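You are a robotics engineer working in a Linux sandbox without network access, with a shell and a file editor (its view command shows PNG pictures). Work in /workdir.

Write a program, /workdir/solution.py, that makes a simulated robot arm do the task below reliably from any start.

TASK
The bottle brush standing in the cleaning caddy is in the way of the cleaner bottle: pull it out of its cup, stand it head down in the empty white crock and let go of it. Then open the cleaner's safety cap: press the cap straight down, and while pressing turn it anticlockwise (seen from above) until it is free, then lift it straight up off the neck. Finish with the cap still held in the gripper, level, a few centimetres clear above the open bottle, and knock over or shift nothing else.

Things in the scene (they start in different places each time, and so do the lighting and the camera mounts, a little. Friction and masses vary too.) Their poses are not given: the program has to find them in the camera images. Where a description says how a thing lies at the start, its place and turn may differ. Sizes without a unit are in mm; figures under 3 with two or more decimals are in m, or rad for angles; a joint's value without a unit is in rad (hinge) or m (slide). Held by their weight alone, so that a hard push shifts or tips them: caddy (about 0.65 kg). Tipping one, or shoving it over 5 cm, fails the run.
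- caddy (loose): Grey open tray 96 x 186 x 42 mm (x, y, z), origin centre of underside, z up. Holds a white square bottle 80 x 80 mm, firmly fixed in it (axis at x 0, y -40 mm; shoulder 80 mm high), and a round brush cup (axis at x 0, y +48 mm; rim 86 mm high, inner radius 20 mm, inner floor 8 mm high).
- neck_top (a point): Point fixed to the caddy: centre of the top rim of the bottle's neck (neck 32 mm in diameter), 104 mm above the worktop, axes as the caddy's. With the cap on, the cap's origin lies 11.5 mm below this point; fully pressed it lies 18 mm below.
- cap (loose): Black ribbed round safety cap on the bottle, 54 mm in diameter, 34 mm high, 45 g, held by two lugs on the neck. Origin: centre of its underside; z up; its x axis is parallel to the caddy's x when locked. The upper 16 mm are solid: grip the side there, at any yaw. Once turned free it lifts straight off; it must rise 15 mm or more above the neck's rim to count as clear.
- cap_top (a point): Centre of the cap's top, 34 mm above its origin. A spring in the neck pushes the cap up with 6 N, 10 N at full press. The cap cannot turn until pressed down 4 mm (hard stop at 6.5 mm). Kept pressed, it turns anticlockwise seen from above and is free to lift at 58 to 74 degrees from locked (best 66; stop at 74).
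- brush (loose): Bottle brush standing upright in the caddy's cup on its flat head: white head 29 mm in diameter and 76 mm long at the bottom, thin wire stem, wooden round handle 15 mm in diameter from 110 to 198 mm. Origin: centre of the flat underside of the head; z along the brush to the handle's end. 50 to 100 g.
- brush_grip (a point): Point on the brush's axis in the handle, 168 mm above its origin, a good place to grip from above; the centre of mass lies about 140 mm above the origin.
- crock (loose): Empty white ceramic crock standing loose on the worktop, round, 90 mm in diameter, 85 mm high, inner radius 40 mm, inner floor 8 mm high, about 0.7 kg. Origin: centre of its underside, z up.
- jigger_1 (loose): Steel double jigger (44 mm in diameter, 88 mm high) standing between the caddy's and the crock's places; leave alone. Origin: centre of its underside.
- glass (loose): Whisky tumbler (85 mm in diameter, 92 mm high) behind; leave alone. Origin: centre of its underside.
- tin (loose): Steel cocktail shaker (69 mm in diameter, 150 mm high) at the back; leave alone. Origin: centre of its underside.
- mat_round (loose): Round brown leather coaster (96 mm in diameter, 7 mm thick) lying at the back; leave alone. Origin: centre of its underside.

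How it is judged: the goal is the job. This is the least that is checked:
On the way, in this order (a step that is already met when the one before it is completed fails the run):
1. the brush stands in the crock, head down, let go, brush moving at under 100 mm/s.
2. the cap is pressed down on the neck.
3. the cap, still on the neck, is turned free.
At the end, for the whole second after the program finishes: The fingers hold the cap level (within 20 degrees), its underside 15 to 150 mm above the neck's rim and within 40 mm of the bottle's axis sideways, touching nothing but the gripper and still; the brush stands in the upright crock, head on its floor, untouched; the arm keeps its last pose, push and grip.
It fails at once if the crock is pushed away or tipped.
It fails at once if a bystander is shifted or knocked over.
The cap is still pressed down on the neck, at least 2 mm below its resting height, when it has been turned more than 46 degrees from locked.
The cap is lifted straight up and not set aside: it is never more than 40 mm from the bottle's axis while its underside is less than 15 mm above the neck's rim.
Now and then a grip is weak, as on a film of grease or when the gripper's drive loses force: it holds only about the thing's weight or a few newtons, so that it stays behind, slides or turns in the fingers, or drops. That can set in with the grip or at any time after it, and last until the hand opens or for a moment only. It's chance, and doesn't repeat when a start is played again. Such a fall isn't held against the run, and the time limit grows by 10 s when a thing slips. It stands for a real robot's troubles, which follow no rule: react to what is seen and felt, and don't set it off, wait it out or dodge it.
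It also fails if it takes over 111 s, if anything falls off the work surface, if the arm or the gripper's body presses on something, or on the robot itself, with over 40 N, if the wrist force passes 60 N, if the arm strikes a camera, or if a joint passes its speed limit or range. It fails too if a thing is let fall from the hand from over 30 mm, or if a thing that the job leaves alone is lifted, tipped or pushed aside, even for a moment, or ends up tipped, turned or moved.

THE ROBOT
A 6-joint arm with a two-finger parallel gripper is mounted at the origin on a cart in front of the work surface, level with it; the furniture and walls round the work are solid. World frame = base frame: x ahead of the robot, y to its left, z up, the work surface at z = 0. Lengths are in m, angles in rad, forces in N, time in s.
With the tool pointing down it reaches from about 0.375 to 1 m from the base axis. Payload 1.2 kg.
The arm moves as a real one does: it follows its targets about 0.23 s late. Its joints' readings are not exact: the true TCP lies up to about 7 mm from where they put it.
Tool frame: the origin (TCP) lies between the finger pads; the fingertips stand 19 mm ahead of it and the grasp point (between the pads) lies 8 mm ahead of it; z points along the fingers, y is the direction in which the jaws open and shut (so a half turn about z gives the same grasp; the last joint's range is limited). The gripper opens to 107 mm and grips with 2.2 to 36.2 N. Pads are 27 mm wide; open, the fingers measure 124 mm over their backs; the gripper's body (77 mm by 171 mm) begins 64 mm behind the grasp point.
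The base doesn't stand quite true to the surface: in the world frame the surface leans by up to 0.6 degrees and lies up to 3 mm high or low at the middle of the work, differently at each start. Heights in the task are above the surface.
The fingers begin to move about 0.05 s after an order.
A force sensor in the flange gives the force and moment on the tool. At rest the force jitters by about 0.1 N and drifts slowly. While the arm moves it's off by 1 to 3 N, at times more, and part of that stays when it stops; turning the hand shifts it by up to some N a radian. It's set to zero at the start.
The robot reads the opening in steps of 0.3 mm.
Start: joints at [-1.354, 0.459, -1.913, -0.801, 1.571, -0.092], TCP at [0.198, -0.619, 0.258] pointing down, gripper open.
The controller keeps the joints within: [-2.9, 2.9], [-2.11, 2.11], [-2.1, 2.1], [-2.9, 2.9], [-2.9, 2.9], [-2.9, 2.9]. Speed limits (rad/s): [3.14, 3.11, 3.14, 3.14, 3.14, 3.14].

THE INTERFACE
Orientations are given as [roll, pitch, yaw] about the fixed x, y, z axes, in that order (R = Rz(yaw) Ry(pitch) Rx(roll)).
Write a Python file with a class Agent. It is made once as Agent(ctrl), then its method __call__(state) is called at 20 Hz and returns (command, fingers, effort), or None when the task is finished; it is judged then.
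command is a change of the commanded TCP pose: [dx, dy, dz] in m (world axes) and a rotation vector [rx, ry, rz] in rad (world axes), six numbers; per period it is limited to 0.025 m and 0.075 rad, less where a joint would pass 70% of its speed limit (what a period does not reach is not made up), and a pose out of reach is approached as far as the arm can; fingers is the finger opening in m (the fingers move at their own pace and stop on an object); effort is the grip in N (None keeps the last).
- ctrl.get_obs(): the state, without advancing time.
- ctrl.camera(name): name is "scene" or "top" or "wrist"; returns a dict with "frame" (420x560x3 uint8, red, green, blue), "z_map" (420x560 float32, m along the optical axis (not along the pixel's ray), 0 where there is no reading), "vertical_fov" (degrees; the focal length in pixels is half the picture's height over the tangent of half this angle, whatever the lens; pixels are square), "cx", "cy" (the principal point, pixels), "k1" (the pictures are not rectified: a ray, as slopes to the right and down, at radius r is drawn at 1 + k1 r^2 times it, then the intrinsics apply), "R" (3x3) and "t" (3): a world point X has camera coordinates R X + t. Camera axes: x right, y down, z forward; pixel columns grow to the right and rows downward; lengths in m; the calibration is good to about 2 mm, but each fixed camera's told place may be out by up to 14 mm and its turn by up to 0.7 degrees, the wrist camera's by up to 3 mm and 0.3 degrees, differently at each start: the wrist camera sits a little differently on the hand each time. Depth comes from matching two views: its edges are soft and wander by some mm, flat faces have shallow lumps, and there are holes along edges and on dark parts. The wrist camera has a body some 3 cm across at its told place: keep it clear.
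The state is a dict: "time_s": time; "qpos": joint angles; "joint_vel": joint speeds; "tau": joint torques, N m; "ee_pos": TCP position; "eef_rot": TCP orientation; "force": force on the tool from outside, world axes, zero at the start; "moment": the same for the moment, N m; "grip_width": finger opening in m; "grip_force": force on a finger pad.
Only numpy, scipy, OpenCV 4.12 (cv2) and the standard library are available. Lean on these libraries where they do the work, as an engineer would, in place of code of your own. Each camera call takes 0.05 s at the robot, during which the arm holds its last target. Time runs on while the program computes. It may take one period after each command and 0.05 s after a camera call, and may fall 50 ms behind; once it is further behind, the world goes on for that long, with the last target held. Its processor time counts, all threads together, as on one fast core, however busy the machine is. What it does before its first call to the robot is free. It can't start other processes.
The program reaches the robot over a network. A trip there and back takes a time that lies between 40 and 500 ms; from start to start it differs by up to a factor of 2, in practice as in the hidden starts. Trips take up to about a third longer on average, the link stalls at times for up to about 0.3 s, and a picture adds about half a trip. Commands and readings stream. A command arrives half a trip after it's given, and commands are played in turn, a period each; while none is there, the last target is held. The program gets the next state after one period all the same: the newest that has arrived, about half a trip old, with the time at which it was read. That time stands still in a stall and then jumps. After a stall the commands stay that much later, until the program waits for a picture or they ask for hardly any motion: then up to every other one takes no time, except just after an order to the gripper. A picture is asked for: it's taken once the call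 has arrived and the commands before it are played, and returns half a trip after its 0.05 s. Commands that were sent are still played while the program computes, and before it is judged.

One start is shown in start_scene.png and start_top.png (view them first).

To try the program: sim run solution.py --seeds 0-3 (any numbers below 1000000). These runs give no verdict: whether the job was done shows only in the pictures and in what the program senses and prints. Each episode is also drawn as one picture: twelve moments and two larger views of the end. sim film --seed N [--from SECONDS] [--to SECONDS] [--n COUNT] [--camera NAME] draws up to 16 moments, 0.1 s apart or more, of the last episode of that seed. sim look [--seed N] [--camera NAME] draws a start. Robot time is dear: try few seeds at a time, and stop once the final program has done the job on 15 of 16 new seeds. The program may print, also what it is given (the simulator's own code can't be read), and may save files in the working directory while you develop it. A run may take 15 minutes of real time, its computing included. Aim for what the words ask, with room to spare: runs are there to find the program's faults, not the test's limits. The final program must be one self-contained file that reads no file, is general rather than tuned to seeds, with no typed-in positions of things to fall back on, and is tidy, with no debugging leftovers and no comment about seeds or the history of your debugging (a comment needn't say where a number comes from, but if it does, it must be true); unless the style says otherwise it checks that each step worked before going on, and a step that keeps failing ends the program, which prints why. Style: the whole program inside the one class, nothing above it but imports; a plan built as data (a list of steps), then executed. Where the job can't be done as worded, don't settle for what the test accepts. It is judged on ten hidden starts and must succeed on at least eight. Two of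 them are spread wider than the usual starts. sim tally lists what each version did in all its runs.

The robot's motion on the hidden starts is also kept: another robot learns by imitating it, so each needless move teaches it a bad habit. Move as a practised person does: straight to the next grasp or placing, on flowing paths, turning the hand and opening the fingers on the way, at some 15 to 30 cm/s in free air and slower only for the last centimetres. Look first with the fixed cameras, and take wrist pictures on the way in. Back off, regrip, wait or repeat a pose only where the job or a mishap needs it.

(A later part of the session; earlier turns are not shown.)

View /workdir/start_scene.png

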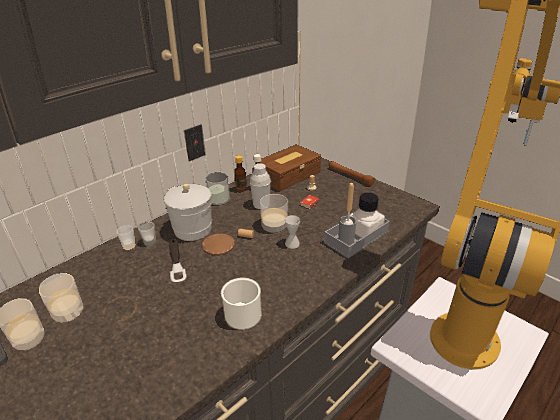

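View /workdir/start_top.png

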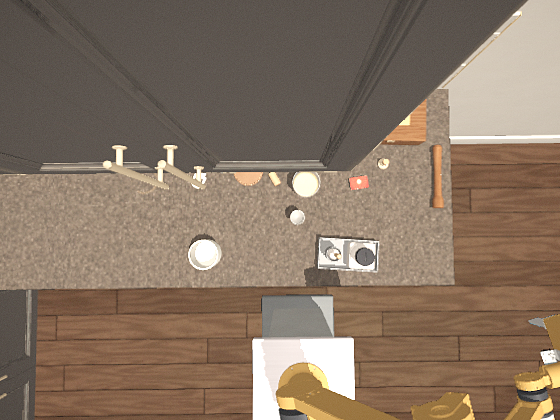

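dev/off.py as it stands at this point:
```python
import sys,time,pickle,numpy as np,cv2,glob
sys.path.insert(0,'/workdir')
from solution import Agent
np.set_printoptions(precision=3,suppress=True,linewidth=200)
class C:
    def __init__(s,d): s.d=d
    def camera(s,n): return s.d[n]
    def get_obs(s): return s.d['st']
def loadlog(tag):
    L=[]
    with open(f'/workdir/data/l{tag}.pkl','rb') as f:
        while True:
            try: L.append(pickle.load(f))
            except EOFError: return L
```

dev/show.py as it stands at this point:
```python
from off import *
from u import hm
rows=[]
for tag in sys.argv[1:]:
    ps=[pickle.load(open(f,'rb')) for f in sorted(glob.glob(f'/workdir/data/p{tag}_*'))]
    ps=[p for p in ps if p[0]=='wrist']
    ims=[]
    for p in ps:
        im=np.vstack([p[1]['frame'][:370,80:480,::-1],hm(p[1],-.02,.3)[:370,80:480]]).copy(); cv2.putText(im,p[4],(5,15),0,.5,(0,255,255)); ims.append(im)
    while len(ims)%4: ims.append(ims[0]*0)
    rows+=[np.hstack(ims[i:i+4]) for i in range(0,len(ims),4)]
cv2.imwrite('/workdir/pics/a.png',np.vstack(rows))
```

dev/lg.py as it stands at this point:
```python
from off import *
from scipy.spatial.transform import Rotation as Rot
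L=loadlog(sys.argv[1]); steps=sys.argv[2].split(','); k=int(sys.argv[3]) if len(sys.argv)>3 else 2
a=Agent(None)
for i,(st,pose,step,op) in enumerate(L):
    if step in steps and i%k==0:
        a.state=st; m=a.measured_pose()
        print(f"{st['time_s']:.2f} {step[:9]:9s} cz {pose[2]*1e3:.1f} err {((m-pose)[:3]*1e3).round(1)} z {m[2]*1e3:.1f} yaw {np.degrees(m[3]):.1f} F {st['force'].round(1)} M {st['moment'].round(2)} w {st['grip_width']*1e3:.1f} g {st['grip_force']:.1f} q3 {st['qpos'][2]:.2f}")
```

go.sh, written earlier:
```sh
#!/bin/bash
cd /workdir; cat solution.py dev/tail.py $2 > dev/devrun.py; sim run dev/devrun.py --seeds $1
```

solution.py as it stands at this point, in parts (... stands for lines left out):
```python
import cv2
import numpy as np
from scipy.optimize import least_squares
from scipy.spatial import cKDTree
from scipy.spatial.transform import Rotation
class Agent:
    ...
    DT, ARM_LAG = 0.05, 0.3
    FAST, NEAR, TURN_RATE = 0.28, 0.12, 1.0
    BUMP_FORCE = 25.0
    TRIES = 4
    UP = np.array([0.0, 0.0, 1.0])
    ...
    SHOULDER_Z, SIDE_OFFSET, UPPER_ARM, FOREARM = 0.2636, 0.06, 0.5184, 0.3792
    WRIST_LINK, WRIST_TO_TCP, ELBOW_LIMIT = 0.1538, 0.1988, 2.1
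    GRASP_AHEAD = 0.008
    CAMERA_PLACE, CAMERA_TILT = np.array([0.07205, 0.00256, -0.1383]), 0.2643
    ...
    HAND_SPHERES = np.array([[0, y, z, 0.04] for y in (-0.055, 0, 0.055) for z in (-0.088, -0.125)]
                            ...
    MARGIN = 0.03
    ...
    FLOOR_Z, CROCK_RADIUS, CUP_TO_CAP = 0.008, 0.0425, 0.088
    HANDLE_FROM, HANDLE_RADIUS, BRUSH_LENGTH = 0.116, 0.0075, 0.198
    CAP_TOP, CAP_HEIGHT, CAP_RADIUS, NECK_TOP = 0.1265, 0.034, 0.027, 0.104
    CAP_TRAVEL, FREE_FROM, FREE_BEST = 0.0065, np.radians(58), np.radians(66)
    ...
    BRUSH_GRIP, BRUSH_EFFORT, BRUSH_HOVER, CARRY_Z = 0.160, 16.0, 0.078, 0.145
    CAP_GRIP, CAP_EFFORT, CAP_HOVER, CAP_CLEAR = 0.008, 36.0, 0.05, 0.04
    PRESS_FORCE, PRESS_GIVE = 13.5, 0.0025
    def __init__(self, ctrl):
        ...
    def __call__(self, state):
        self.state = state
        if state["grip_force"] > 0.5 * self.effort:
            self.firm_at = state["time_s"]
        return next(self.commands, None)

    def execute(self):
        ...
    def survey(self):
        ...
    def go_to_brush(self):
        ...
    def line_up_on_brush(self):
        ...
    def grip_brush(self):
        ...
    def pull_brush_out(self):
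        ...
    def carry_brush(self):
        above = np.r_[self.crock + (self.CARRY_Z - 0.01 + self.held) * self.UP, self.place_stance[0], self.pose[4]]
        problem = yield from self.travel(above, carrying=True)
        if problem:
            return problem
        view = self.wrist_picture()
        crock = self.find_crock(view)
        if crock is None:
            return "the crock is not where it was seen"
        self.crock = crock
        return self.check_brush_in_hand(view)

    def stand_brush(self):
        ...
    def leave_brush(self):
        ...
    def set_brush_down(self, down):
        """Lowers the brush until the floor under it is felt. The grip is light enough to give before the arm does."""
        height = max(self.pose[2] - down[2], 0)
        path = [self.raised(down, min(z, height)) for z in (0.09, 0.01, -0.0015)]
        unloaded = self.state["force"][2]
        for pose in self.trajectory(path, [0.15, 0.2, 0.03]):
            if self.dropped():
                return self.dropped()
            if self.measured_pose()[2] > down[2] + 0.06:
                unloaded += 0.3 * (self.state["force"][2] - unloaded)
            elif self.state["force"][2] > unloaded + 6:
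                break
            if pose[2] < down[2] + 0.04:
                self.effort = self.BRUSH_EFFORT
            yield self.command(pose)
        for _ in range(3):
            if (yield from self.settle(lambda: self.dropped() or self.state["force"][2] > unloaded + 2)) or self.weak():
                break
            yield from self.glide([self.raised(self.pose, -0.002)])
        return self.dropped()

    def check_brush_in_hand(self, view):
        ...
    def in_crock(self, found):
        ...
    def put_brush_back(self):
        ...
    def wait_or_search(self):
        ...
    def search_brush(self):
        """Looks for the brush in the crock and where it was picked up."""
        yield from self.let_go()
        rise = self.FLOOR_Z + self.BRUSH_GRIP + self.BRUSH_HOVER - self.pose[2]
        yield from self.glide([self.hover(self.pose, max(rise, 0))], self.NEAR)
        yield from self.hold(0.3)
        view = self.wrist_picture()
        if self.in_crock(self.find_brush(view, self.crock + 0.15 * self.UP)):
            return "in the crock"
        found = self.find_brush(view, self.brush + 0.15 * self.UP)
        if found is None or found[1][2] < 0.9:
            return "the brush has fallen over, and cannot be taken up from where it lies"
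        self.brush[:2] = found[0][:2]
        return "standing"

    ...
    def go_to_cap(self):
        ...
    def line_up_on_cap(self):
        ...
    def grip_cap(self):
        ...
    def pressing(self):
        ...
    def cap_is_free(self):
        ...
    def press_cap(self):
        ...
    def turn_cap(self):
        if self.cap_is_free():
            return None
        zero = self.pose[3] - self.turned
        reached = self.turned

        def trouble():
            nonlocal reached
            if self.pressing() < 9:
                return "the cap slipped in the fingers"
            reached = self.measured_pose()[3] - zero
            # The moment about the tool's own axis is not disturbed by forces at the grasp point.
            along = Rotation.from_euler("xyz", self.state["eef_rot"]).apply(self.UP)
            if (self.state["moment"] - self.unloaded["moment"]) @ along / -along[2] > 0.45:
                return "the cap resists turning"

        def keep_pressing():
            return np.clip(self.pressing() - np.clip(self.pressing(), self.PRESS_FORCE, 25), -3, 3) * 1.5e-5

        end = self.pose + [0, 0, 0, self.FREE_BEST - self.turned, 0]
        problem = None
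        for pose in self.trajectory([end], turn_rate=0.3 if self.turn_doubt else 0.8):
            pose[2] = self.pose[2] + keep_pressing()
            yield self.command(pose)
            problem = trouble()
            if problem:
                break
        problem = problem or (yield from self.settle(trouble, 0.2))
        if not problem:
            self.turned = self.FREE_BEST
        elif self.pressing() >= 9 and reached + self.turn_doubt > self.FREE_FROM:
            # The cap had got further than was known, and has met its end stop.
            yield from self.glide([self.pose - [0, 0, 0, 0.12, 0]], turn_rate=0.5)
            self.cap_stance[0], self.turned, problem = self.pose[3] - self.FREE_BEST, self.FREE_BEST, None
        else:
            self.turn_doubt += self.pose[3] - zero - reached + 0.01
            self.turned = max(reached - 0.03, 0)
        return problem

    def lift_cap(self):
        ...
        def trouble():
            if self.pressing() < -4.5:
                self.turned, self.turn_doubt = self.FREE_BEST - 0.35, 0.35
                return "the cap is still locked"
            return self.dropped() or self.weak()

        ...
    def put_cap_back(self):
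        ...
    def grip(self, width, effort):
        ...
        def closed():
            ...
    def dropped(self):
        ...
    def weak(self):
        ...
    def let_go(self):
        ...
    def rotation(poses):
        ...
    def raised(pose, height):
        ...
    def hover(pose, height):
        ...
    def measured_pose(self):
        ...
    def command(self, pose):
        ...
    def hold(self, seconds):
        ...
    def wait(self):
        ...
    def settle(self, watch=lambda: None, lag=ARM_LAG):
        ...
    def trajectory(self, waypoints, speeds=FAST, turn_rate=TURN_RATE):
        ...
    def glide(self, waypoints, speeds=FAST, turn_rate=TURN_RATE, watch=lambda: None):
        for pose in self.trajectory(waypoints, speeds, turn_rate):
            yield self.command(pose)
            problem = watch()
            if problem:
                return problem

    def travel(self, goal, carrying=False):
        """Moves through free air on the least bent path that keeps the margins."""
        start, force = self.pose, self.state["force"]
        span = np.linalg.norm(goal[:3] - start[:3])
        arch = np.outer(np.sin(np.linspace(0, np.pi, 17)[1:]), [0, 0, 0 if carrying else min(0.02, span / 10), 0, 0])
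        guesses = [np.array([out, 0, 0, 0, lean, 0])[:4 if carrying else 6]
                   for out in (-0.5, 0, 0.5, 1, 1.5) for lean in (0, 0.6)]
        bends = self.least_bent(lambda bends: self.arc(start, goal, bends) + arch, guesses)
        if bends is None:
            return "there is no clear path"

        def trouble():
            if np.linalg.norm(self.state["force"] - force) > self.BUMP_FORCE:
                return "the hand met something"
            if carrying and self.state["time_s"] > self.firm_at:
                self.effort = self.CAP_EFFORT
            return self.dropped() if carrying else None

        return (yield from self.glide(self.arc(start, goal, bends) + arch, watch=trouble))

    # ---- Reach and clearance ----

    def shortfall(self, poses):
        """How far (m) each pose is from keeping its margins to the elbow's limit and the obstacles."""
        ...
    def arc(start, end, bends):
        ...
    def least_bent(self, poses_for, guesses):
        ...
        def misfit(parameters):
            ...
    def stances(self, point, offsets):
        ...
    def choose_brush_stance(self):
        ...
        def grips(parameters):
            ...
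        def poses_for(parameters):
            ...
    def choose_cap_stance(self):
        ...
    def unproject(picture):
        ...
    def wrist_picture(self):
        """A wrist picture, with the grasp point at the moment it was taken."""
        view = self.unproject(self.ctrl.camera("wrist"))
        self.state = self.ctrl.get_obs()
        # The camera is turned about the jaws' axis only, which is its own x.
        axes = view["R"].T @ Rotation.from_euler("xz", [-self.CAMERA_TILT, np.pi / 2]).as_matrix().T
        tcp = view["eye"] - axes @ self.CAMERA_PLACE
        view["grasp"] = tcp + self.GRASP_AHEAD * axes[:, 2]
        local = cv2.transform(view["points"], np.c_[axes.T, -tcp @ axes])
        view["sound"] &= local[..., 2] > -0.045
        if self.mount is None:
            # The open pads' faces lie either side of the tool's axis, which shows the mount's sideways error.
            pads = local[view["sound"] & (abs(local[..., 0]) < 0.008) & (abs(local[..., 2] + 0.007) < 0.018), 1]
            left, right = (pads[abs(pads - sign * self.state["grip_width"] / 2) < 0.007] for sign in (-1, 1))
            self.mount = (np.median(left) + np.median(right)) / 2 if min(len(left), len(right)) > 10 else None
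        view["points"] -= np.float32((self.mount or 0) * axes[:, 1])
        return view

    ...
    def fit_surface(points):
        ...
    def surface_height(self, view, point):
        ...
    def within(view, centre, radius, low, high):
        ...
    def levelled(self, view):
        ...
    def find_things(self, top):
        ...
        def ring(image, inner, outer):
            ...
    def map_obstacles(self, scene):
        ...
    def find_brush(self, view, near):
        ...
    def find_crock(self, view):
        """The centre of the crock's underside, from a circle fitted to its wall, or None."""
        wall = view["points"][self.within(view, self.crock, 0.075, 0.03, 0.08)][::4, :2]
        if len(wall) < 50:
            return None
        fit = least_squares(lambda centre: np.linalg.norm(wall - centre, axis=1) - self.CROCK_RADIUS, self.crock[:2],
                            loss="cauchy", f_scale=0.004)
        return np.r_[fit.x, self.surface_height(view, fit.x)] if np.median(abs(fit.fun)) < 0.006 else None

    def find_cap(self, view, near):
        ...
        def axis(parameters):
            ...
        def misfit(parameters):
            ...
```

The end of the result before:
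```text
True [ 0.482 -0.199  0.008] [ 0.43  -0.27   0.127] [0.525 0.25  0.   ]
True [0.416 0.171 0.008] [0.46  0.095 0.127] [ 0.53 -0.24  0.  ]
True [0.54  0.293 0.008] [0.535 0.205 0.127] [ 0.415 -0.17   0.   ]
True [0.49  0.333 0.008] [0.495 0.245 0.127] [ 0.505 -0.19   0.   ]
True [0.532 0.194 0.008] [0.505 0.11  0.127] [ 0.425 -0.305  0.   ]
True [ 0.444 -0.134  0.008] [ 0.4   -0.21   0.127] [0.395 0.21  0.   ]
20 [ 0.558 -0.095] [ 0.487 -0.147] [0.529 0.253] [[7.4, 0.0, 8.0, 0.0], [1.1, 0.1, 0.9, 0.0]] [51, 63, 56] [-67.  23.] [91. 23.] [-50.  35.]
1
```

```bash
cd /workdir; python3 - <<'E'
s=open('solution.py').read()
def rep(a,b,n=1):
    global s
    assert s.count(a)==n,(a,s.count(a)); s=s.replace(a,b)
rep('''        self.state = state
        if state["grip_force"] > 0.5 * self.effort:
            self.firm_at = state["time_s"]
        return next(self.commands, None)
''','''        self.read(state)
        return next(self.commands, None)

    def read(self, state):
        self.state = state
        if state["grip_force"] > 0.5 * self.effort:
            self.firm_at = state["time_s"]
''')
rep("self.state = self.ctrl.get_obs()","self.read(self.ctrl.get_obs())")
rep("the brush has fallen over, and cannot be taken up from where it lies","the brush stands neither in its cup nor in the crock")
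open('solution.py','w').write(s)
E
dev/go.sh 10-15
```

```text
seed 10: ran (20.87 s, 0.09 s of it while the program computed)
  peaks (forces smoothed over 0.04 s; joint_speed as a share of its limit): {'wrist_N': 19.27, 'joint_speed': 0.23}
  printed:
    tag 4903
    19.5 s, done: the brush stands in the crock and the cap is held clear.
    go_to_brush@0.0 line_up_on_brush@2.4 grip_brush@3.6 pull_brush_out@4.1 carry_brush@5.0 stand_brush@7.4 leave_brush@9.2 go_to_cap@10.0 line_up_on_cap@12.8 grip_cap@13.8 press_cap@14.2 turn_cap@15.7 lift_cap@18.0 @19.3
    {'trip': np.float64(0.1278), 'mount': np.float32(-0.0017015766), 'camera_slip': array([ 0.008, -0.001,  0.   ]), 'held': 0.16, 'brush_tilt': 0.0}
    brush [ 0.488 -0.3    0.015] cap [ 0.45  -0.381  0.132] crock [0.461 0.2   0.009] stances [-32.  31.] [38. 31.] [-73.  15.]
seed 11: ran (20.59 s, 0.07 s of it while the program computed)
  peaks (forces smoothed over 0.04 s; joint_speed as a share of its limit): {'wrist_N': 28.22, 'joint_speed': 0.22}
  printed:
    tag 1486
    19.2 s, done: the brush stands in the crock and the cap is held clear.
    go_to_brush@0.0 line_up_on_brush@3.1 grip_brush@4.5 pull_brush_out@5.0 carry_brush@5.9 stand_brush@7.8 leave_brush@9.8 go_to_cap@10.6 line_up_on_cap@12.6 grip_cap@13.9 press_cap@14.4 turn_cap@15.3 lift_cap@17.5 @18.8
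    {'trip': np.float64(0.19999999999999998), 'mount': np.float32(0.0009560101), 'camera_slip': array([0.016, 0.006, 0.   ]), 'held': 0.16, 'brush_tilt': 0.0}
    brush [ 0.464 -0.085  0.011] cap [ 0.42  -0.158  0.128] crock [0.413 0.168 0.001] stances [-26.  45.] [24. 45.] [-54.  50.]
seed 12: ran (24.62 s, 0.1 s of it while the program computed)
  peaks (forces smoothed over 0.04 s; joint_speed as a share of its limit): {'wrist_N': 15.8, 'joint_speed': 0.22}
  printed:
    tag 6726
    16.8 s, press_cap: the grip is weak
    23.2 s, done: the brush stands in the crock and the cap is held clear.
    go_to_brush@0.0 line_up_on_brush@3.2 grip_brush@4.5 pull_brush_out@5.0 carry_brush@6.0 stand_brush@9.2 leave_brush@11.0 go_to_cap@11.8 line_up_on_cap@14.6 grip_cap@15.7 press_cap@16.2 let_go@16.8 line_up_on_cap@17.1 grip_cap@17.8 press_cap@18.3 turn_cap@19.3 lift_cap@21.6 @22.9
    {'trip': np.float64(0.17220000000000002), 'mount': np.float32(-0.00016277842), 'camera_slip': array([ 0.005, -0.013,  0.   ]), 'held': 0.16, 'brush_tilt': 0.0}
    brush [ 0.531 -0.071  0.013] cap [ 0.542 -0.158  0.134] crock [0.514 0.165 0.003] stances [-80.  53.] [67. 53.] [-49.  20.]
seed 13: ran (20.92 s, 0.09 s of it while the program computed)
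  peaks (forces smoothed over 0.04 s; joint_speed as a share of its limit): {'wrist_N': 16.76, 'joint_speed': 0.23}
  printed:
    tag 6547
    19.6 s, done: the brush stands in the crock and the cap is held clear.
    go_to_brush@0.0 line_up_on_brush@2.3 grip_brush@3.6 pull_brush_out@4.0 carry_brush@5.0 stand_brush@7.5 leave_brush@9.4 go_to_cap@10.2 line_up_on_cap@13.4 grip_cap@14.5 press_cap@14.9 turn_cap@15.7 lift_cap@18.0 @19.3
    {'trip': np.float64(0.1333333333333333), 'mount': np.float32(0.0017511118), 'camera_slip': array([-0.012, -0.007,  0.   ]), 'held': 0.16, 'brush_tilt': 0.0}
    brush [ 0.419 -0.316  0.013] cap [ 0.466 -0.393  0.132] crock [0.498 0.193 0.006] stances [-34.  32.] [78. 32.] [-73.  15.]
seed 14: ran (25.41 s, 0.11 s of it while the program computed)
  peaks (forces smoothed over 0.04 s; joint_speed as a share of its limit): {'wrist_N': 19.73, 'joint_speed': 0.21}
  printed:
    tag 6341
    17.2 s, press_cap: the grip is weak
    24.0 s, done: the brush stands in the crock and the cap is held clear.
    go_to_brush@0.0 line_up_on_brush@4.7 grip_brush@6.1 pull_brush_out@6.6 carry_brush@7.6 stand_brush@10.1 leave_brush@12.0 go_to_cap@12.8 line_up_on_cap@14.9 grip_cap@16.2 press_cap@16.7 let_go@17.2 line_up_on_cap@17.6 grip_cap@18.4 press_cap@18.8 turn_cap@20.1 lift_cap@22.4 @23.7
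    {'trip': np.float64(0.19999999999999998), 'mount': np.float32(0.0009870939), 'camera_slip': array([ 0.003, -0.02 ,  0.   ]), 'held': 0.16, 'brush_tilt': 0.0}
    brush [0.407 0.315 0.008] cap [0.444 0.236 0.129] crock [ 0.543 -0.121  0.002] stances [37. 29.] [-40.  29.] [-5. 40.]
seed 15: ran (20.46 s, 0.09 s of it while the program computed)
  peaks (forces smoothed over 0.04 s; joint_speed as a share of its limit): {'wrist_N': 25.52, 'joint_speed': 0.19}
  printed:
    tag 2443
    19.1 s, done: the brush stands in the crock and the cap is held clear.
    go_to_brush@0.0 line_up_on_brush@2.9 grip_brush@4.3 pull_brush_out@4.8 carry_brush@5.8 stand_brush@7.5 leave_brush@9.4 go_to_cap@10.2 line_up_on_cap@12.6 grip_cap@13.9 press_cap@14.3 turn_cap@15.2 lift_cap@17.5 @18.8
    {'trip': np.float64(0.17779999999999999), 'mount': np.float32(-0.002557082), 'camera_slip': array([-0., -0.,  0.]), 'held': 0.16, 'brush_tilt': 0.0}
    brush [ 0.477 -0.154  0.01 ] cap [ 0.43  -0.227  0.126] crock [0.446 0.071 0.002] stances [-22.  45.] [35. 45.] [-61.  45.]
seed 10 drawn, picture: /workdir/pics/film_20_10.png
seed 11 drawn, picture: /workdir/pics/film_20_11.png
seed 12 drawn, picture: /workdir/pics/film_20_12.png
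seed 13 drawn, picture: /workdir/pics/film_20_13.png
seed 14 drawn, picture: /workdir/pics/film_20_14.png
seed 15 drawn, picture: /workdir/pics/film_20_15.png
6 run
```

```bash
cd /workdir; cat > dev/st.py <<'E'
from off import *
from scipy.spatial.transform import Rotation as Rot
for tag in sys.argv[1:]:
    L=loadlog(tag); a=Agent(None)
    def S(*n): return [l for l in L if l[2] in n]
    free=[l[0] for l in S('grip_cap') if l[0]['grip_force']<.5 and l[0]['grip_width']>.057][-1]
    T=S('turn_cap'); p=np.array([l[0]['force'][2]-free['force'][2] for l in T])
    tq=[]
    for l in T:
        z=Rot.from_euler('xyz',l[0]['eef_rot']).apply([0,0,1]); tq.append((l[0]['moment']-free['moment'])@z/-z[2])
    lf=np.array([l[0]['force'][2]-free['force'][2] for l in S('lift_cap')])
    B=S('pull_brush_out','carry_brush','stand_brush'); st=S('stand_brush'); lv=S('leave_brush')
    f0=np.median([l[0]['force'][2] for l in st[:20]])
    t=np.array([l[0]['time_s'] for l in L])
    print(tag,f"press {p.min():.1f}..{p.max():.1f} tq {min(tq):.2f}..{max(tq):.2f} lift min {lf.min():.1f} brushgrip min {min(l[0]['grip_force'] for l in B):.1f} setdown {max(l[0]['force'][2] for l in st+lv[:8])-f0:.1f} q3 {min(l[0]['qpos'][2] for l in L):.3f} stalls {(np.diff(t)==0).sum()} turn {np.degrees(S('lift_cap')[-1][0]['eef_rot'][2]-free['eef_rot'][2]):.1f}",end=' ')
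    ps=[pickle.load(open(f,'rb')) for f in sorted(glob.glob(f'/workdir/data/p{tag}_*'))]
    out=[]
    for n,c,s,pose,step,k in ps:
        if n!='wrist': continue
        a.ctrl=C({'wrist':c,'st':s}); a.effort=1; v=a.wrist_picture()
        if step=='leave_brush':
            o,ax=a.find_brush(v,k['crock']+[0,0,.16]); print('brush',((o-k['crock'])*1e3).round(),f'{np.degrees(np.arccos(ax[2])):.1f}',end=' ')
        if step=='lift_cap':
            top,ax=a.find_cap(v,v['grasp']+[0,0,.008]); print('cap',((top-k['cap'])*1e3).round(1),f'sag {(v["grasp"][2]+.008-top[2])*1e3:.1f} tilt {np.degrees(np.arccos(ax[2])):.1f}',end=' ')
    print()
E
python3 dev/st.py 4903 1486 6726 6547 6341 2443; python3 dev/show.py 6726
```

View /workdir/pics/film_20_12.png

View /workdir/pics/a.png

```text
4903 press 11.4..18.2 tq -0.08..0.11 lift min -2.9 brushgrip min 4.4 setdown 7.1 q3 -2.044 stalls 0 turn 66.0 brush [2. 1. 6.] 1.1 cap [-0.2 -0.  50.7] sag 1.8 tilt 0.4 
1486 press 20.3..28.4 tq -0.31..0.18 lift min -2.4 brushgrip min 16.0 setdown 3.0 q3 -2.033 stalls 0 turn 65.9 brush [4. 2. 5.] 1.8 cap [-0.1 -0.4 51.1] sag 1.2 tilt 0.3 
6726 press 9.3..15.2 tq -0.01..0.08 lift min -1.8 brushgrip min 16.0 setdown 15.6 q3 -2.041 stalls 0 turn 66.0 brush [-0.  2.  6.] 0.8 cap [ 0.  -0.5 49.6] sag -0.2 tilt 0.9 
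6547 press 9.9..15.7 tq -0.09..0.08 lift min -2.0 brushgrip min 16.0 setdown 7.3 q3 -2.067 stalls 0 turn 66.0 brush [1. 2. 7.] 0.7 cap [-0.4 -0.  49.8] sag 1.1 tilt 0.1 
6341 press 11.2..20.1 tq -0.22..0.08 lift min -0.9 brushgrip min 16.0 setdown 11.5 q3 -2.046 stalls 0 turn 66.0 brush [ 4. -2. 11.] 1.7 cap [ 0.2 -0.1 49. ] sag 0.1 tilt 1.1 
2443 press 17.0..25.6 tq -0.42..0.16 lift min -2.4 brushgrip min 16.0 setdown 19.1 q3 -2.015 stalls 0 turn 65.9 brush [2. 2. 6.] 1.7 cap [-0.2 -0.5 51. ] sag 1.1 tilt 1.1
```

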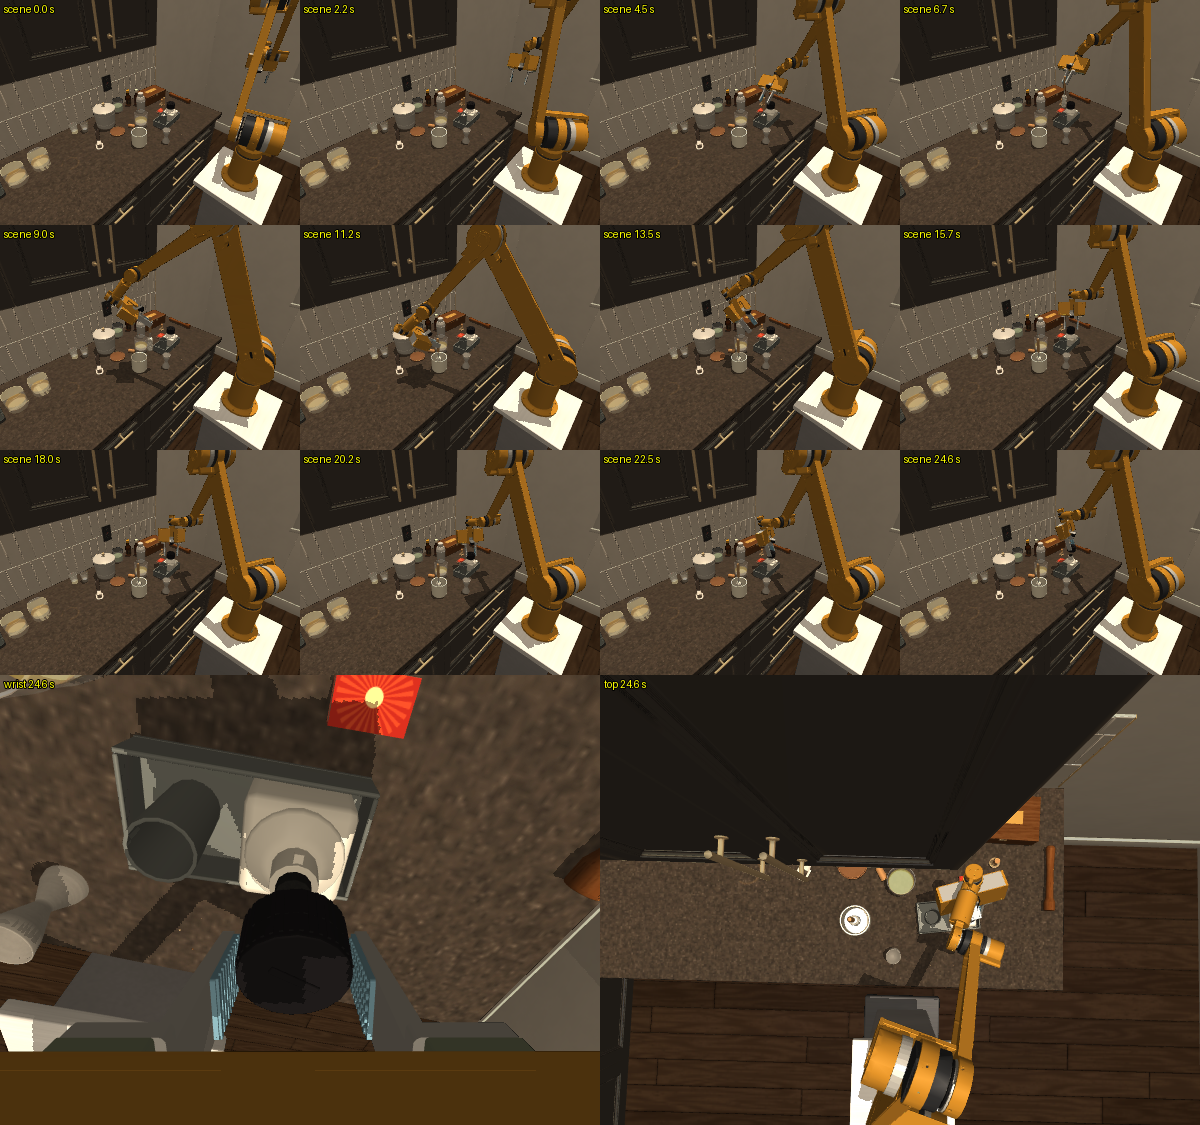

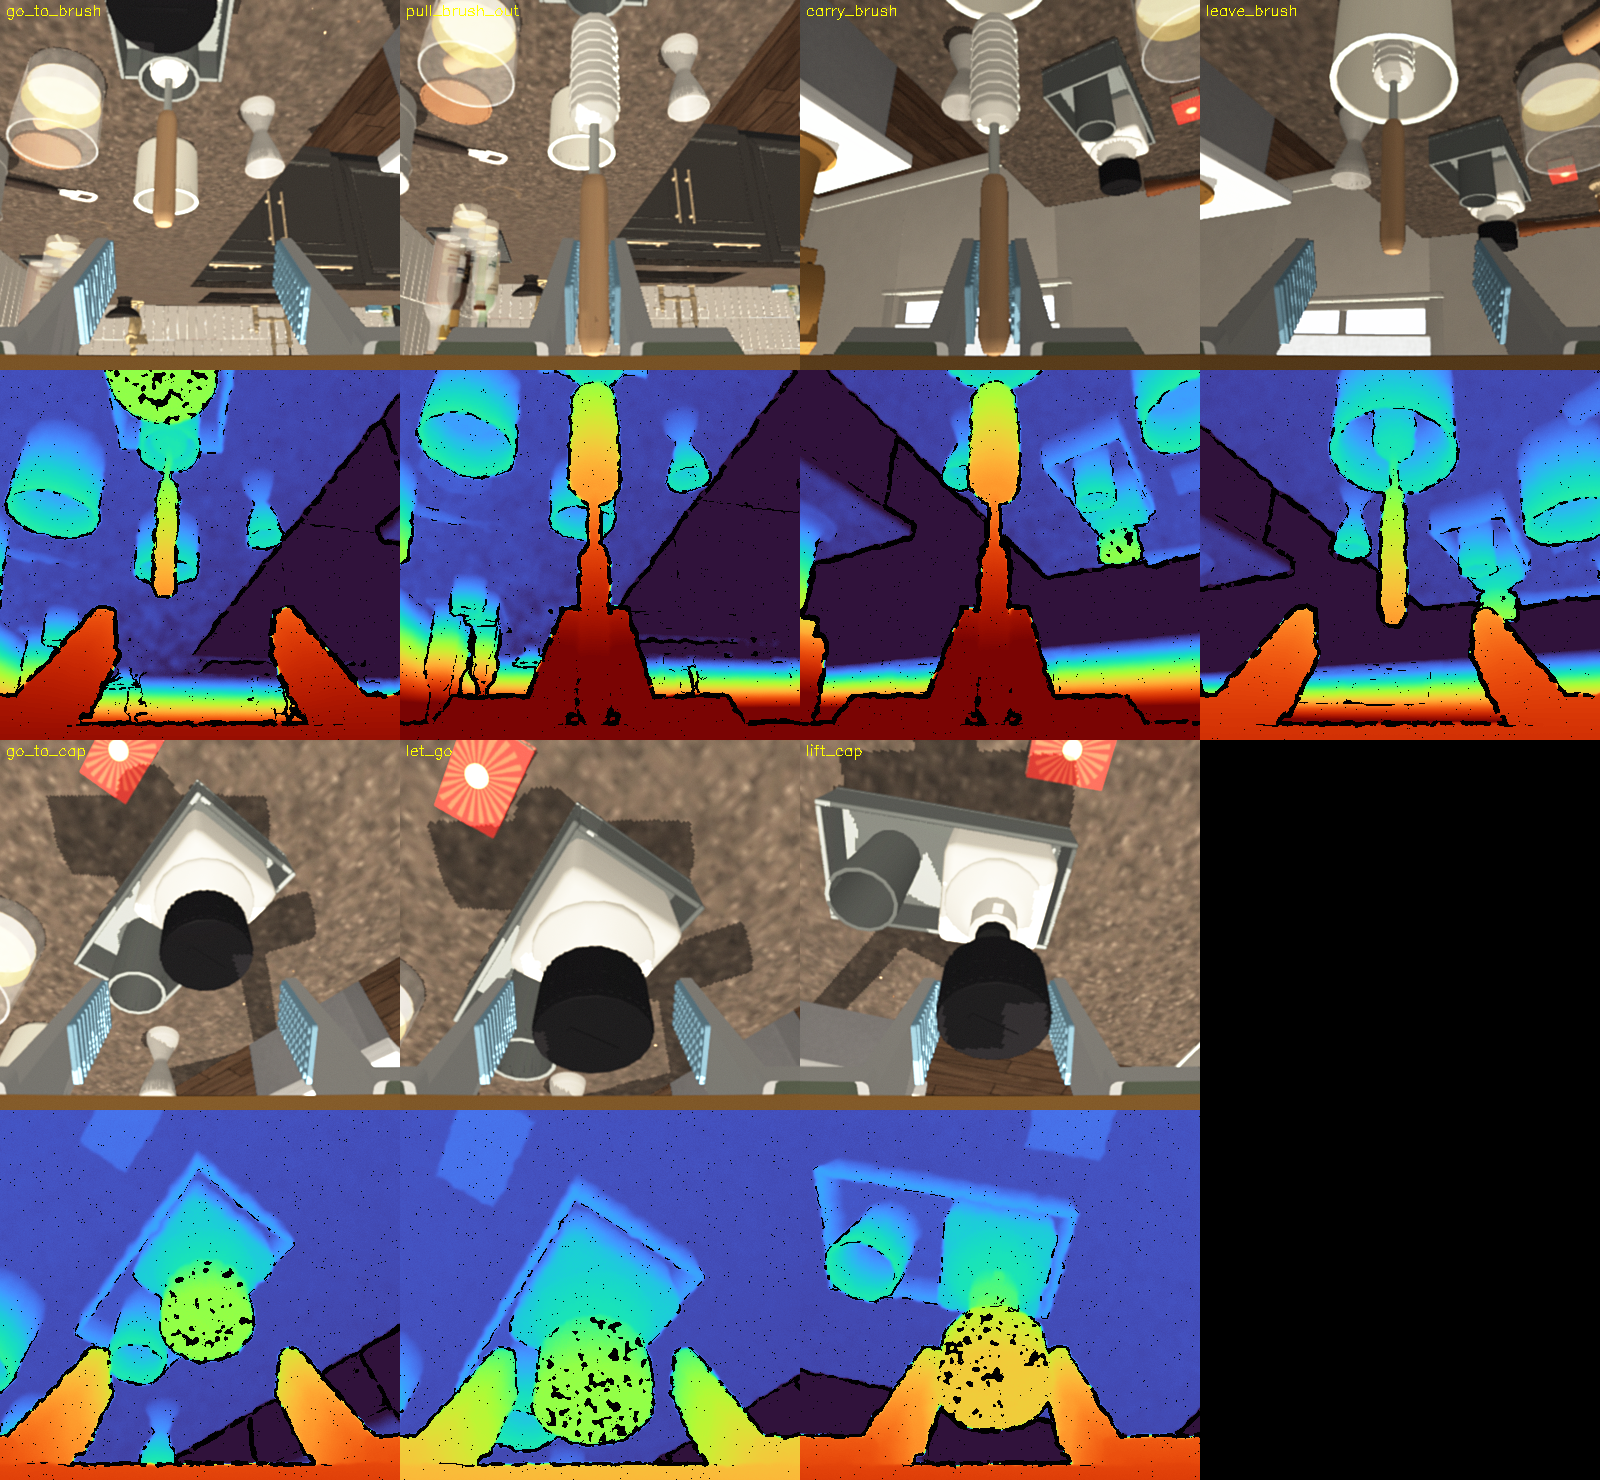

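```bash
cd /workdir; python3 dev/lg.py 6726 press_cap,turn_cap 3 | cut -c1-130 | tail -24; python3 dev/lg.py 2443 stand_brush,leave_brush 2 | cut -c1-130 | sed -n 10,24p;python3 dev/lg.py 6726 stand_brush,leave_brush 2 | cut -c1-130 | sed -n 10,24p; python3 dev/lg.py 4903 pull_brush_out,carry_brush,stand_brush 1 | awk '{ if ($(NF-2)!="16.0") print }' | cut -c1-140 | head -20
cat > dev/t4.py <<'E'
from off import *
for tag in sys.argv[1:]:
    ps=[pickle.load(open(f,'rb')) for f in sorted(glob.glob(f'/workdir/data/p{tag}_*'))]
    a=Agent(None); a.find_things(a.unproject(ps[0][1])); k=ps[-1][5]
    print(tag,((k['brush']-a.brush)[:2]*1e3).round(),((k['cap']-a.cap)[:2]*1e3).round(),((k['crock']-a.crock)[:2]*1e3).round())
E
python3 dev/t4.py 4903 1486 6726 6547 6341 2443 6899 9371 4372 6576
```

```text
16.61 press_cap cz 117.6 err [ 0.1 -0.   7.3] z 125.0 yaw -49.2 F [-0.   0.3  1. ] M [-0.06 -0.28 -0.05] w 53.9 g 2.6 q3 -2.03
18.27 press_cap cz 125.7 err [ 0.1  0.1 -0.1] z 125.6 yaw -49.2 F [ 0.8  0.2 -2.3] M [-0.23 -0.51 -0.08] w 53.3 g 36.0 q3 -2.03
18.43 press_cap cz 123.3 err [-0.   0.   2.2] z 125.6 yaw -49.2 F [ 0.3  0.1 -2.3] M [-0.26 -0.51 -0.1 ] w 53.3 g 36.0 q3 -2.03
18.57 press_cap cz 120.3 err [-0.2  0.   5.3] z 125.6 yaw -49.2 F [ 0.2  0.1 -3.6] M [-0.24 -0.49 -0.08] w 53.3 g 36.0 q3 -2.03
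18.73 press_cap cz 117.4 err [-0.1 -0.   8.1] z 125.6 yaw -49.2 F [-1.   1.1 -1.7] M [-0.07 -0.17 -0.03] w 53.3 g 36.0 q3 -2.03
18.88 press_cap cz 116.6 err [ 0.5 -0.3  8.1] z 124.7 yaw -49.2 F [-3.6  1.5  6.2] M [0.41 0.65 0.08] w 53.3 g 36.0 q3 -2.03
19.02 press_cap cz 116.6 err [ 0.5 -0.4  5.4] z 121.9 yaw -49.2 F [-3.4  1.4  7.7] M [0.51 0.77 0.1 ] w 53.3 g 36.0 q3 -2.03
19.18 press_cap cz 116.6 err [ 0.5 -0.4  3.2] z 119.7 yaw -49.2 F [-4.1  2.   9.3] M [0.58 0.88 0.11] w 53.3 g 36.0 q3 -2.03
19.32 turn_cap  cz 116.6 err [ 0.6 -0.4  2.3] z 118.9 yaw -49.2 F [-5.8  2.7 14.1] M [0.88 1.45 0.19] w 53.3 g 36.0 q3 -2.03
19.48 turn_cap  cz 116.6 err [ 0.6 -0.4  2.3] z 118.9 yaw -49.2 F [-6.3  2.5 14.7] M [0.95 1.56 0.2 ] w 53.3 g 36.0 q3 -2.03
19.62 turn_cap  cz 116.6 err [ 0.6 -0.4  2.3] z 118.9 yaw -49.1 F [-6.6  2.5 15. ] M [0.97 1.62 0.19] w 53.3 g 36.0 q3 -2.03
19.77 turn_cap  cz 116.6 err [ 0.7 -0.5  2.4] z 118.9 yaw -48.4 F [-3.1  3.3 12.1] M [ 0.99  0.92 -0.06] w 53.3 g 36.0 q3 -2.03
19.93 turn_cap  cz 116.4 err [ 1.  -0.9  2.5] z 119.0 yaw -45.0 F [-2.4  2.7 10.5] M [ 0.77  0.61 -0.1 ] w 53.3 g 36.0 q3 -2.03
20.07 turn_cap  cz 116.3 err [ 1.4 -1.2  2.7] z 119.0 yaw -39.5 F [-0.9  1.8 10.2] M [ 0.52  0.4  -0.11] w 53.3 g 36.0 q3 -2.02
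20.23 turn_cap  cz 116.2 err [ 1.7 -1.4  2.8] z 119.0 yaw -33.0 F [0.5 0.8 9.9] M [ 0.41  0.35 -0.1 ] w 53.3 g 36.0 q3 -2.01
20.38 turn_cap  cz 116.0 err [ 1.8 -1.5  3. ] z 119.0 yaw -26.3 F [-0.2  0.4  9.2] M [ 0.35  0.35 -0.11] w 53.3 g 36.0 q3 -2.00
20.52 turn_cap  cz 115.9 err [ 1.9 -1.5  3. ] z 118.9 yaw -19.5 F [ 0.5  1.4 11.2] M [ 0.36  0.41 -0.12] w 53.3 g 36.0 q3 -2.00
20.68 turn_cap  cz 115.8 err [ 1.9 -1.3  3.2] z 118.9 yaw -12.6 F [-0.8  1.9 11.2] M [ 0.51  0.67 -0.19] w 53.3 g 36.0 q3 -2.00
20.82 turn_cap  cz 115.7 err [ 2.  -1.2  3.2] z 118.9 yaw -5.7 F [-0.9  1.7 11.9] M [ 0.62  0.8  -0.26] w 53.3 g 36.0 q3 -2.01
20.98 turn_cap  cz 115.7 err [ 2.1 -1.   3.2] z 118.9 yaw 1.1 F [-0.9  3.  13.1] M [ 0.68  0.94 -0.33] w 53.3 g 36.0 q3 -2.01
21.12 turn_cap  cz 115.7 err [ 2.1 -0.8  3.2] z 118.9 yaw 7.9 F [-1.9  4.  14.4] M [ 0.69  1.05 -0.38] w 53.3 g 36.0 q3 -2.02
21.27 turn_cap  cz 115.7 err [ 2.1 -0.7  3.2] z 118.9 yaw 13.0 F [-1.1  3.5 13.8] M [ 0.59  1.06 -0.39] w 53.3 g 36.0 q3 -2.03
21.43 turn_cap  cz 115.7 err [ 2.1 -0.6  3.2] z 118.9 yaw 15.5 F [-1.7  4.1 14.1] M [ 0.65  1.04 -0.41] w 53.3 g 36.0 q3 -2.04
21.57 turn_cap  cz 115.7 err [ 2.1 -0.6  3.1] z 118.8 yaw 16.3 F [-1.6  3.9 13.8] M [ 0.69  1.04 -0.44] w 53.3 g 36.0 q3 -2.04
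8.78 stand_bru cz 174.2 err [ 0.1  0.4 53.6] z 227.8 yaw 34.6 F [-2.1 -1.5  0.6] M [ 0.38 -0.48  0.04] w 14.5 g 16.0 q3 -1.95
8.88 stand_bru cz 171.3 err [ 0.3  0.2 38.1] z 209.4 yaw 34.6 F [-2.2 -0.9  1.2] M [ 0.39 -0.49  0.04] w 14.5 g 16.0 q3 -1.97
8.98 stand_bru cz 169.4 err [ 0.   0.1 24.7] z 194.1 yaw 34.7 F [-2.  -0.9  0.1] M [ 0.39 -0.51  0.04] w 14.5 g 16.0 q3 -1.99
9.08 stand_bru cz 168.9 err [-0.2 -0.  15.1] z 184.0 yaw 34.7 F [-1.6 -0.7  0. ] M [ 0.4  -0.5   0.04] w 14.5 g 16.0 q3 -2.00
9.18 stand_bru cz 168.8 err [ 0.1 -0.   9.5] z 178.3 yaw 34.6 F [-1.7 -1.   0.7] M [ 0.4  -0.51  0.04] w 14.5 g 16.0 q3 -2.01
9.28 stand_bru cz 168.8 err [ 0.3 -0.   5.9] z 174.7 yaw 34.6 F [-1.7 -1.   0.8] M [ 0.4  -0.48  0.04] w 14.5 g 16.0 q3 -2.01
9.38 stand_bru cz 168.8 err [ 0.2 -0.1  3.4] z 172.3 yaw 34.5 F [-2.3 -0.8  0.4] M [ 0.4  -0.49  0.04] w 14.5 g 16.0 q3 -2.01
9.48 leave_bru cz 168.8 err [ 0.7 -0.4  3.1] z 171.9 yaw 34.6 F [-3.3 -0.7 17.8] M [-0.77  1.63 -0.08] w 14.5 g 16.0 q3 -2.01
9.58 leave_bru cz 168.8 err [ 1.  -0.4  3. ] z 171.9 yaw 34.5 F [-3.7 -0.7 19.7] M [-0.87  1.92 -0.1 ] w 14.5 g 16.0 q3 -2.01
9.68 leave_bru cz 174.9 err [-0.5 -1.3 -3.4] z 171.5 yaw 34.5 F [-2.4 -0.6  0. ] M [ 0.37 -0.44  0.04] w 16.0 g 0.0 q3 -2.01
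9.78 leave_bru cz 192.4 err [ -6.5  -4.9 -22.3] z 170.1 yaw 34.6 F [-2.1 -1.1  1. ] M [ 0.33 -0.4   0.05] w 32.3 g 0.0 q3 -2.02
9.88 leave_bru cz 211.3 err [-12.2  -8.6 -41.8] z 169.5 yaw 34.6 F [-2.  -1.2  1.4] M [ 0.33 -0.42  0.05] w 52.7 g 0.0 q3 -2.02
9.98 leave_bru cz 230.1 err [-17.9 -12.4 -60.3] z 169.8 yaw 34.6 F [-1.8 -0.6  1. ] M [ 0.35 -0.42  0.04] w 73.0 g 0.0 q3 -2.01
10.08 leave_bru cz 244.3 err [-20.6 -14.3 -69. ] z 175.2 yaw 34.6 F [-2.1 -0.9  0.8] M [ 0.34 -0.43  0.05] w 79.2 g 0.0 q3 -2.00
10.18 leave_bru cz 246.8 err [-17.  -12.3 -59. ] z 187.8 yaw 34.6 F [-2.2 -1.7  0.3] M [ 0.31 -0.41  0.05] w 79.8 g 0.0 q3 -1.98
10.38 stand_bru cz 176.0 err [ 0.9 -0.5 60. ] z 236.1 yaw 67.4 F [ 0.7 -0.1 -0.1] M [ 0.67 -0.2  -0.07] w 14.5 g 16.0 q3 -1.76
10.47 stand_bru cz 173.1 err [ 0.6 -0.1 44.2] z 217.3 yaw 67.5 F [ 1.5 -0.6 -0.6] M [ 0.68 -0.22 -0.07] w 14.5 g 16.0 q3 -1.78
10.57 stand_bru cz 170.7 err [ 0.1 -0.2 29.6] z 200.3 yaw 67.5 F [ 2.  -0.  -1.1] M [ 0.71 -0.23 -0.07] w 14.5 g 16.0 q3 -1.79
10.68 stand_bru cz 169.6 err [-0.2 -0.2 18.3] z 187.9 yaw 67.6 F [ 1.4 -0.4 -0.5] M [ 0.69 -0.23 -0.07] w 14.5 g 16.0 q3 -1.80
10.78 stand_bru cz 169.4 err [-0.1 -0.1 11.3] z 180.7 yaw 67.5 F [ 1.4 -0.4 -0.7] M [ 0.72 -0.22 -0.05] w 14.5 g 16.0 q3 -1.81
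10.88 stand_bru cz 169.4 err [ 0.1 -0.1  7. ] z 176.4 yaw 67.4 F [ 1.2 -0.7 -0.5] M [ 0.68 -0.22 -0.05] w 14.5 g 16.0 q3 -1.81
10.97 stand_bru cz 169.4 err [ 0.1 -0.1  4. ] z 173.5 yaw 67.3 F [ 1.8 -0.3  0.2] M [ 0.69 -0.22 -0.04] w 14.5 g 16.0 q3 -1.82
11.07 leave_bru cz 169.4 err [ 0.8 -0.2  3.3] z 172.8 yaw 67.3 F [ 0.   1.  13.7] M [-1.19  0.95 -0.33] w 14.5 g 16.0 q3 -1.82
11.18 leave_bru cz 169.4 err [1.1 0.1 3.3] z 172.8 yaw 67.2 F [-1.   0.3 14.6] M [-1.35  1.12 -0.37] w 14.5 g 16.0 q3 -1.82
11.28 leave_bru cz 175.4 err [ 0.2 -1.8 -3. ] z 172.3 yaw 67.1 F [ 0.6 -0.1 -0.4] M [ 0.6  -0.19 -0.05] w 16.0 g 0.0 q3 -1.82
11.38 leave_bru cz 192.7 err [ -3.4  -8.4 -22.1] z 170.5 yaw 67.3 F [ 1.2 -0.3  0.4] M [ 0.56 -0.17 -0.07] w 32.3 g 0.0 q3 -1.82
11.47 leave_bru cz 211.2 err [ -6.4 -15.3 -41.6] z 169.7 yaw 67.4 F [ 1.2 -0.5  0.9] M [ 0.56 -0.18 -0.06] w 53.0 g 0.0 q3 -1.82
11.57 leave_bru cz 229.8 err [ -9.5 -22.1 -59.9] z 169.9 yaw 67.4 F [ 1.3 -0.6  0.8] M [ 0.57 -0.18 -0.07] w 73.0 g 0.0 q3 -1.82
11.68 leave_bru cz 244.3 err [-11.2 -25.6 -69.2] z 175.1 yaw 67.6 F [ 1.5 -0.5 -0.6] M [ 0.57 -0.19 -0.07] w 79.2 g 0.0 q3 -1.81
11.78 leave_bru cz 247.4 err [ -9.1 -22.  -59.8] z 187.6 yaw 67.5 F [ 1.1 -0.6 -0.6] M [ 0.56 -0.17 -0.07] w 79.8 g 0.0 q3 -1.79
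4.22 pull_brus cz 188.0 err [  0.3  -0.3 -12.1] z 176.0 yaw -31.9 F [-0.  -0.5  1.8] M [-0.11 -0.23  0.  ] w 14.8 g 6.2 q3 -1.80
4.27 pull_brus cz 197.3 err [  0.1  -0.1 -21.6] z 175.6 yaw -31.9 F [ 0.  -0.6  1.3] M [-0.14 -0.25  0.03] w 14.8 g 4.6 q3 -1.80
4.32 pull_brus cz 207.8 err [  0.   -0.1 -32.4] z 175.4 yaw -31.9 F [-0.2 -0.2  0.8] M [-0.14 -0.25  0.01] w 14.8 g 4.4 q3 -1.80
4.37 pull_brus cz 218.8 err [ -0.   -0.1 -43.5] z 175.4 yaw -31.9 F [-0.1 -0.8  0.9] M [-0.17 -0.29  0.02] w 14.8 g 4.4 q3 -1.80
4.42 pull_brus cz 229.8 err [ -0.4   0.2 -54.4] z 175.5 yaw -31.9 F [-0.1 -1.1  0.2] M [-0.19 -0.32  0.01] w 14.8 g 4.4 q3 -1.80
4903 [ 8. -1.] [ 5. -1.] [ 6. -5.]
1486 [16.  6.] [20.  7.] [23. -2.]
6726 [  5. -13.] [  2. -13.] [-1. -5.]
6547 [-12.  -7.] [-9. -8.] [-12.  -7.]
6341 [  3. -20.] [  4. -19.] [ 3. -6.]
2443 [-0. -0.] [ 5. -2.] [11. -4.]
6899 [ 13. -22.] [ 13. -21.] [15. -9.]
9371 [-13.  -6.] [-9. -0.] [-4.  3.]
4372 [-2.  3.] [3. 1.] [ 8. 19.]
6576 [10.  4.] [16. -4.] [12. -6.]
```

```bash
cd /workdir; python3 - <<'E'
s=open('solution.py').read()
def rep(a,b,n=1):
    global s
    assert s.count(a)==n,(a,s.count(a)); s=s.replace(a,b)
rep("problem = yield from self.travel(above, carrying=True)","problem = yield from self.travel(above, carrying=True, sink=0.025)")
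rep('''    def travel(self, goal, carrying=False):
        """Moves through free air on the least bent path that keeps the margins."""''','''    def travel(self, goal, carrying=False, sink=0.0):
        """Moves through free air on the least bent path that keeps the margins, then sinks straight down."""''')
rep("        return (yield from self.glide(self.arc(start, goal, bends) + arch, watch=trouble))","""        path = np.vstack([self.arc(start, goal, bends) + arch, self.raised(goal, -sink)])
        return (yield from self.glide(path, watch=trouble))""")
rep("0.075, 0.03, 0.08)][::4","0.075, 0.03, self.crock[2] + 0.094)][::4")
rep("for z in (0.09, 0.01, -0.0015)]","for z in (0.085, 0.012, -0.0005)]")
rep("if self.pressing() < 9:","if self.pressing() < 7.5 or self.weak():")
rep("elif self.pressing() >= 9 and reached","elif problem == resists and reached")
rep('''                return "the cap resists turning"''','''                return resists''')
rep('''        reached = self.turned

''','''        reached = self.turned
        resists = "the cap resists turning"

''')
rep("self.PRESS_FORCE, 25), -3, 3) * 1.5e-5","15, 24), -3, 3) * 2.5e-5")
rep("self.turned, self.turn_doubt = self.FREE_BEST - 0.35, 0.35","self.turned, self.turn_doubt = 0.0, self.FREE_BEST")
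open('solution.py','w').write(s)
E
cat > dev/injA.py <<'E'
    def inject(s,r):
        # brush left behind at the pull; weak grip in mid turn; cap dropped during the lift
        t=s.state['time_s']-getattr(s,'t_step',0); d=s.__dict__.setdefault('done',{})
        if s.step=='pull_brush_out' and d.setdefault('b',s.t_step)==s.t_step: return r[0],0.02,r[2]
        if s.step=='turn_cap' and d.setdefault('t',s.t_step)==s.t_step and t>0.6: return r[0],r[1],2.2
        if s.step=='lift_cap' and d.setdefault('l',s.t_step)==s.t_step and s.pose[2]>s.seat_pose[2]+.03 and d.setdefault('n',s.nlog)+5>s.nlog: return r[0],0.06,r[2]
        return r
E
cat > dev/injB.py <<'E'
    FREE_BEST=np.radians(84)
    def inject(s,r):
        # brush dropped into the crock; turn on to the end stop
        d=s.__dict__.setdefault('done',{})
        if s.step=='stand_brush' and s.pose[2]<s.crock[2]+.168+.06 and d.setdefault('n',s.nlog)+4>s.nlog: return r[0],0.022,r[2]
        if s.step=='go_to_cap': s.turn_doubt=0.01
        return r
E
dev/go.sh 20 dev/injA.py; dev/go.sh 15 dev/injB.py
```

```text
seed 20: stopped at 25.33 s: the force at the wrist passed 60 N (25.33 s, 0.08 s of it while the program computed)
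  peaks (forces smoothed over 0.04 s; joint_speed as a share of its limit): {'wrist_N': 60.06, 'joint_speed': 0.22}
  printed:
    tag 3755
    6.5 s, pull_brush_out: the grip is weak
    22.1 s, turn_cap: the cap slipped in the fingers
seed 20 drawn, picture: /workdir/pics/film_21_20.png
1 run
seed 15: ran (23.9 s, 0.08 s of it while the program computed)
  peaks (forces smoothed over 0.04 s; joint_speed as a share of its limit): {'wrist_N': 30.16, 'joint_speed': 0.19}
  printed:
    tag 2443
    22.5 s, done: the brush stands in the crock and the cap is held clear.
    go_to_brush@0.0 line_up_on_brush@2.9 grip_brush@4.3 pull_brush_out@4.8 carry_brush@5.7 stand_brush@7.6 leave_brush@8.8 go_to_cap@9.6 line_up_on_cap@12.0 grip_cap@13.4 press_cap@13.8 turn_cap@14.7 lift_cap@20.3 @22.2
    {'trip': np.float64(0.17779999999999999), 'mount': np.float32(-0.0024940912), 'camera_slip': array([-0., -0.,  0.]), 'held': np.float64(0.1650948041908245), 'brush_tilt': 0.0}
    brush [ 0.477 -0.154  0.01 ] cap [ 0.43  -0.227  0.126] crock [0.446 0.071 0.002] stances [-22.  45.] [35. 45.] [-70.  50.]
seed 15 drawn, picture: /workdir/pics/film_22_15.png
1 run
```

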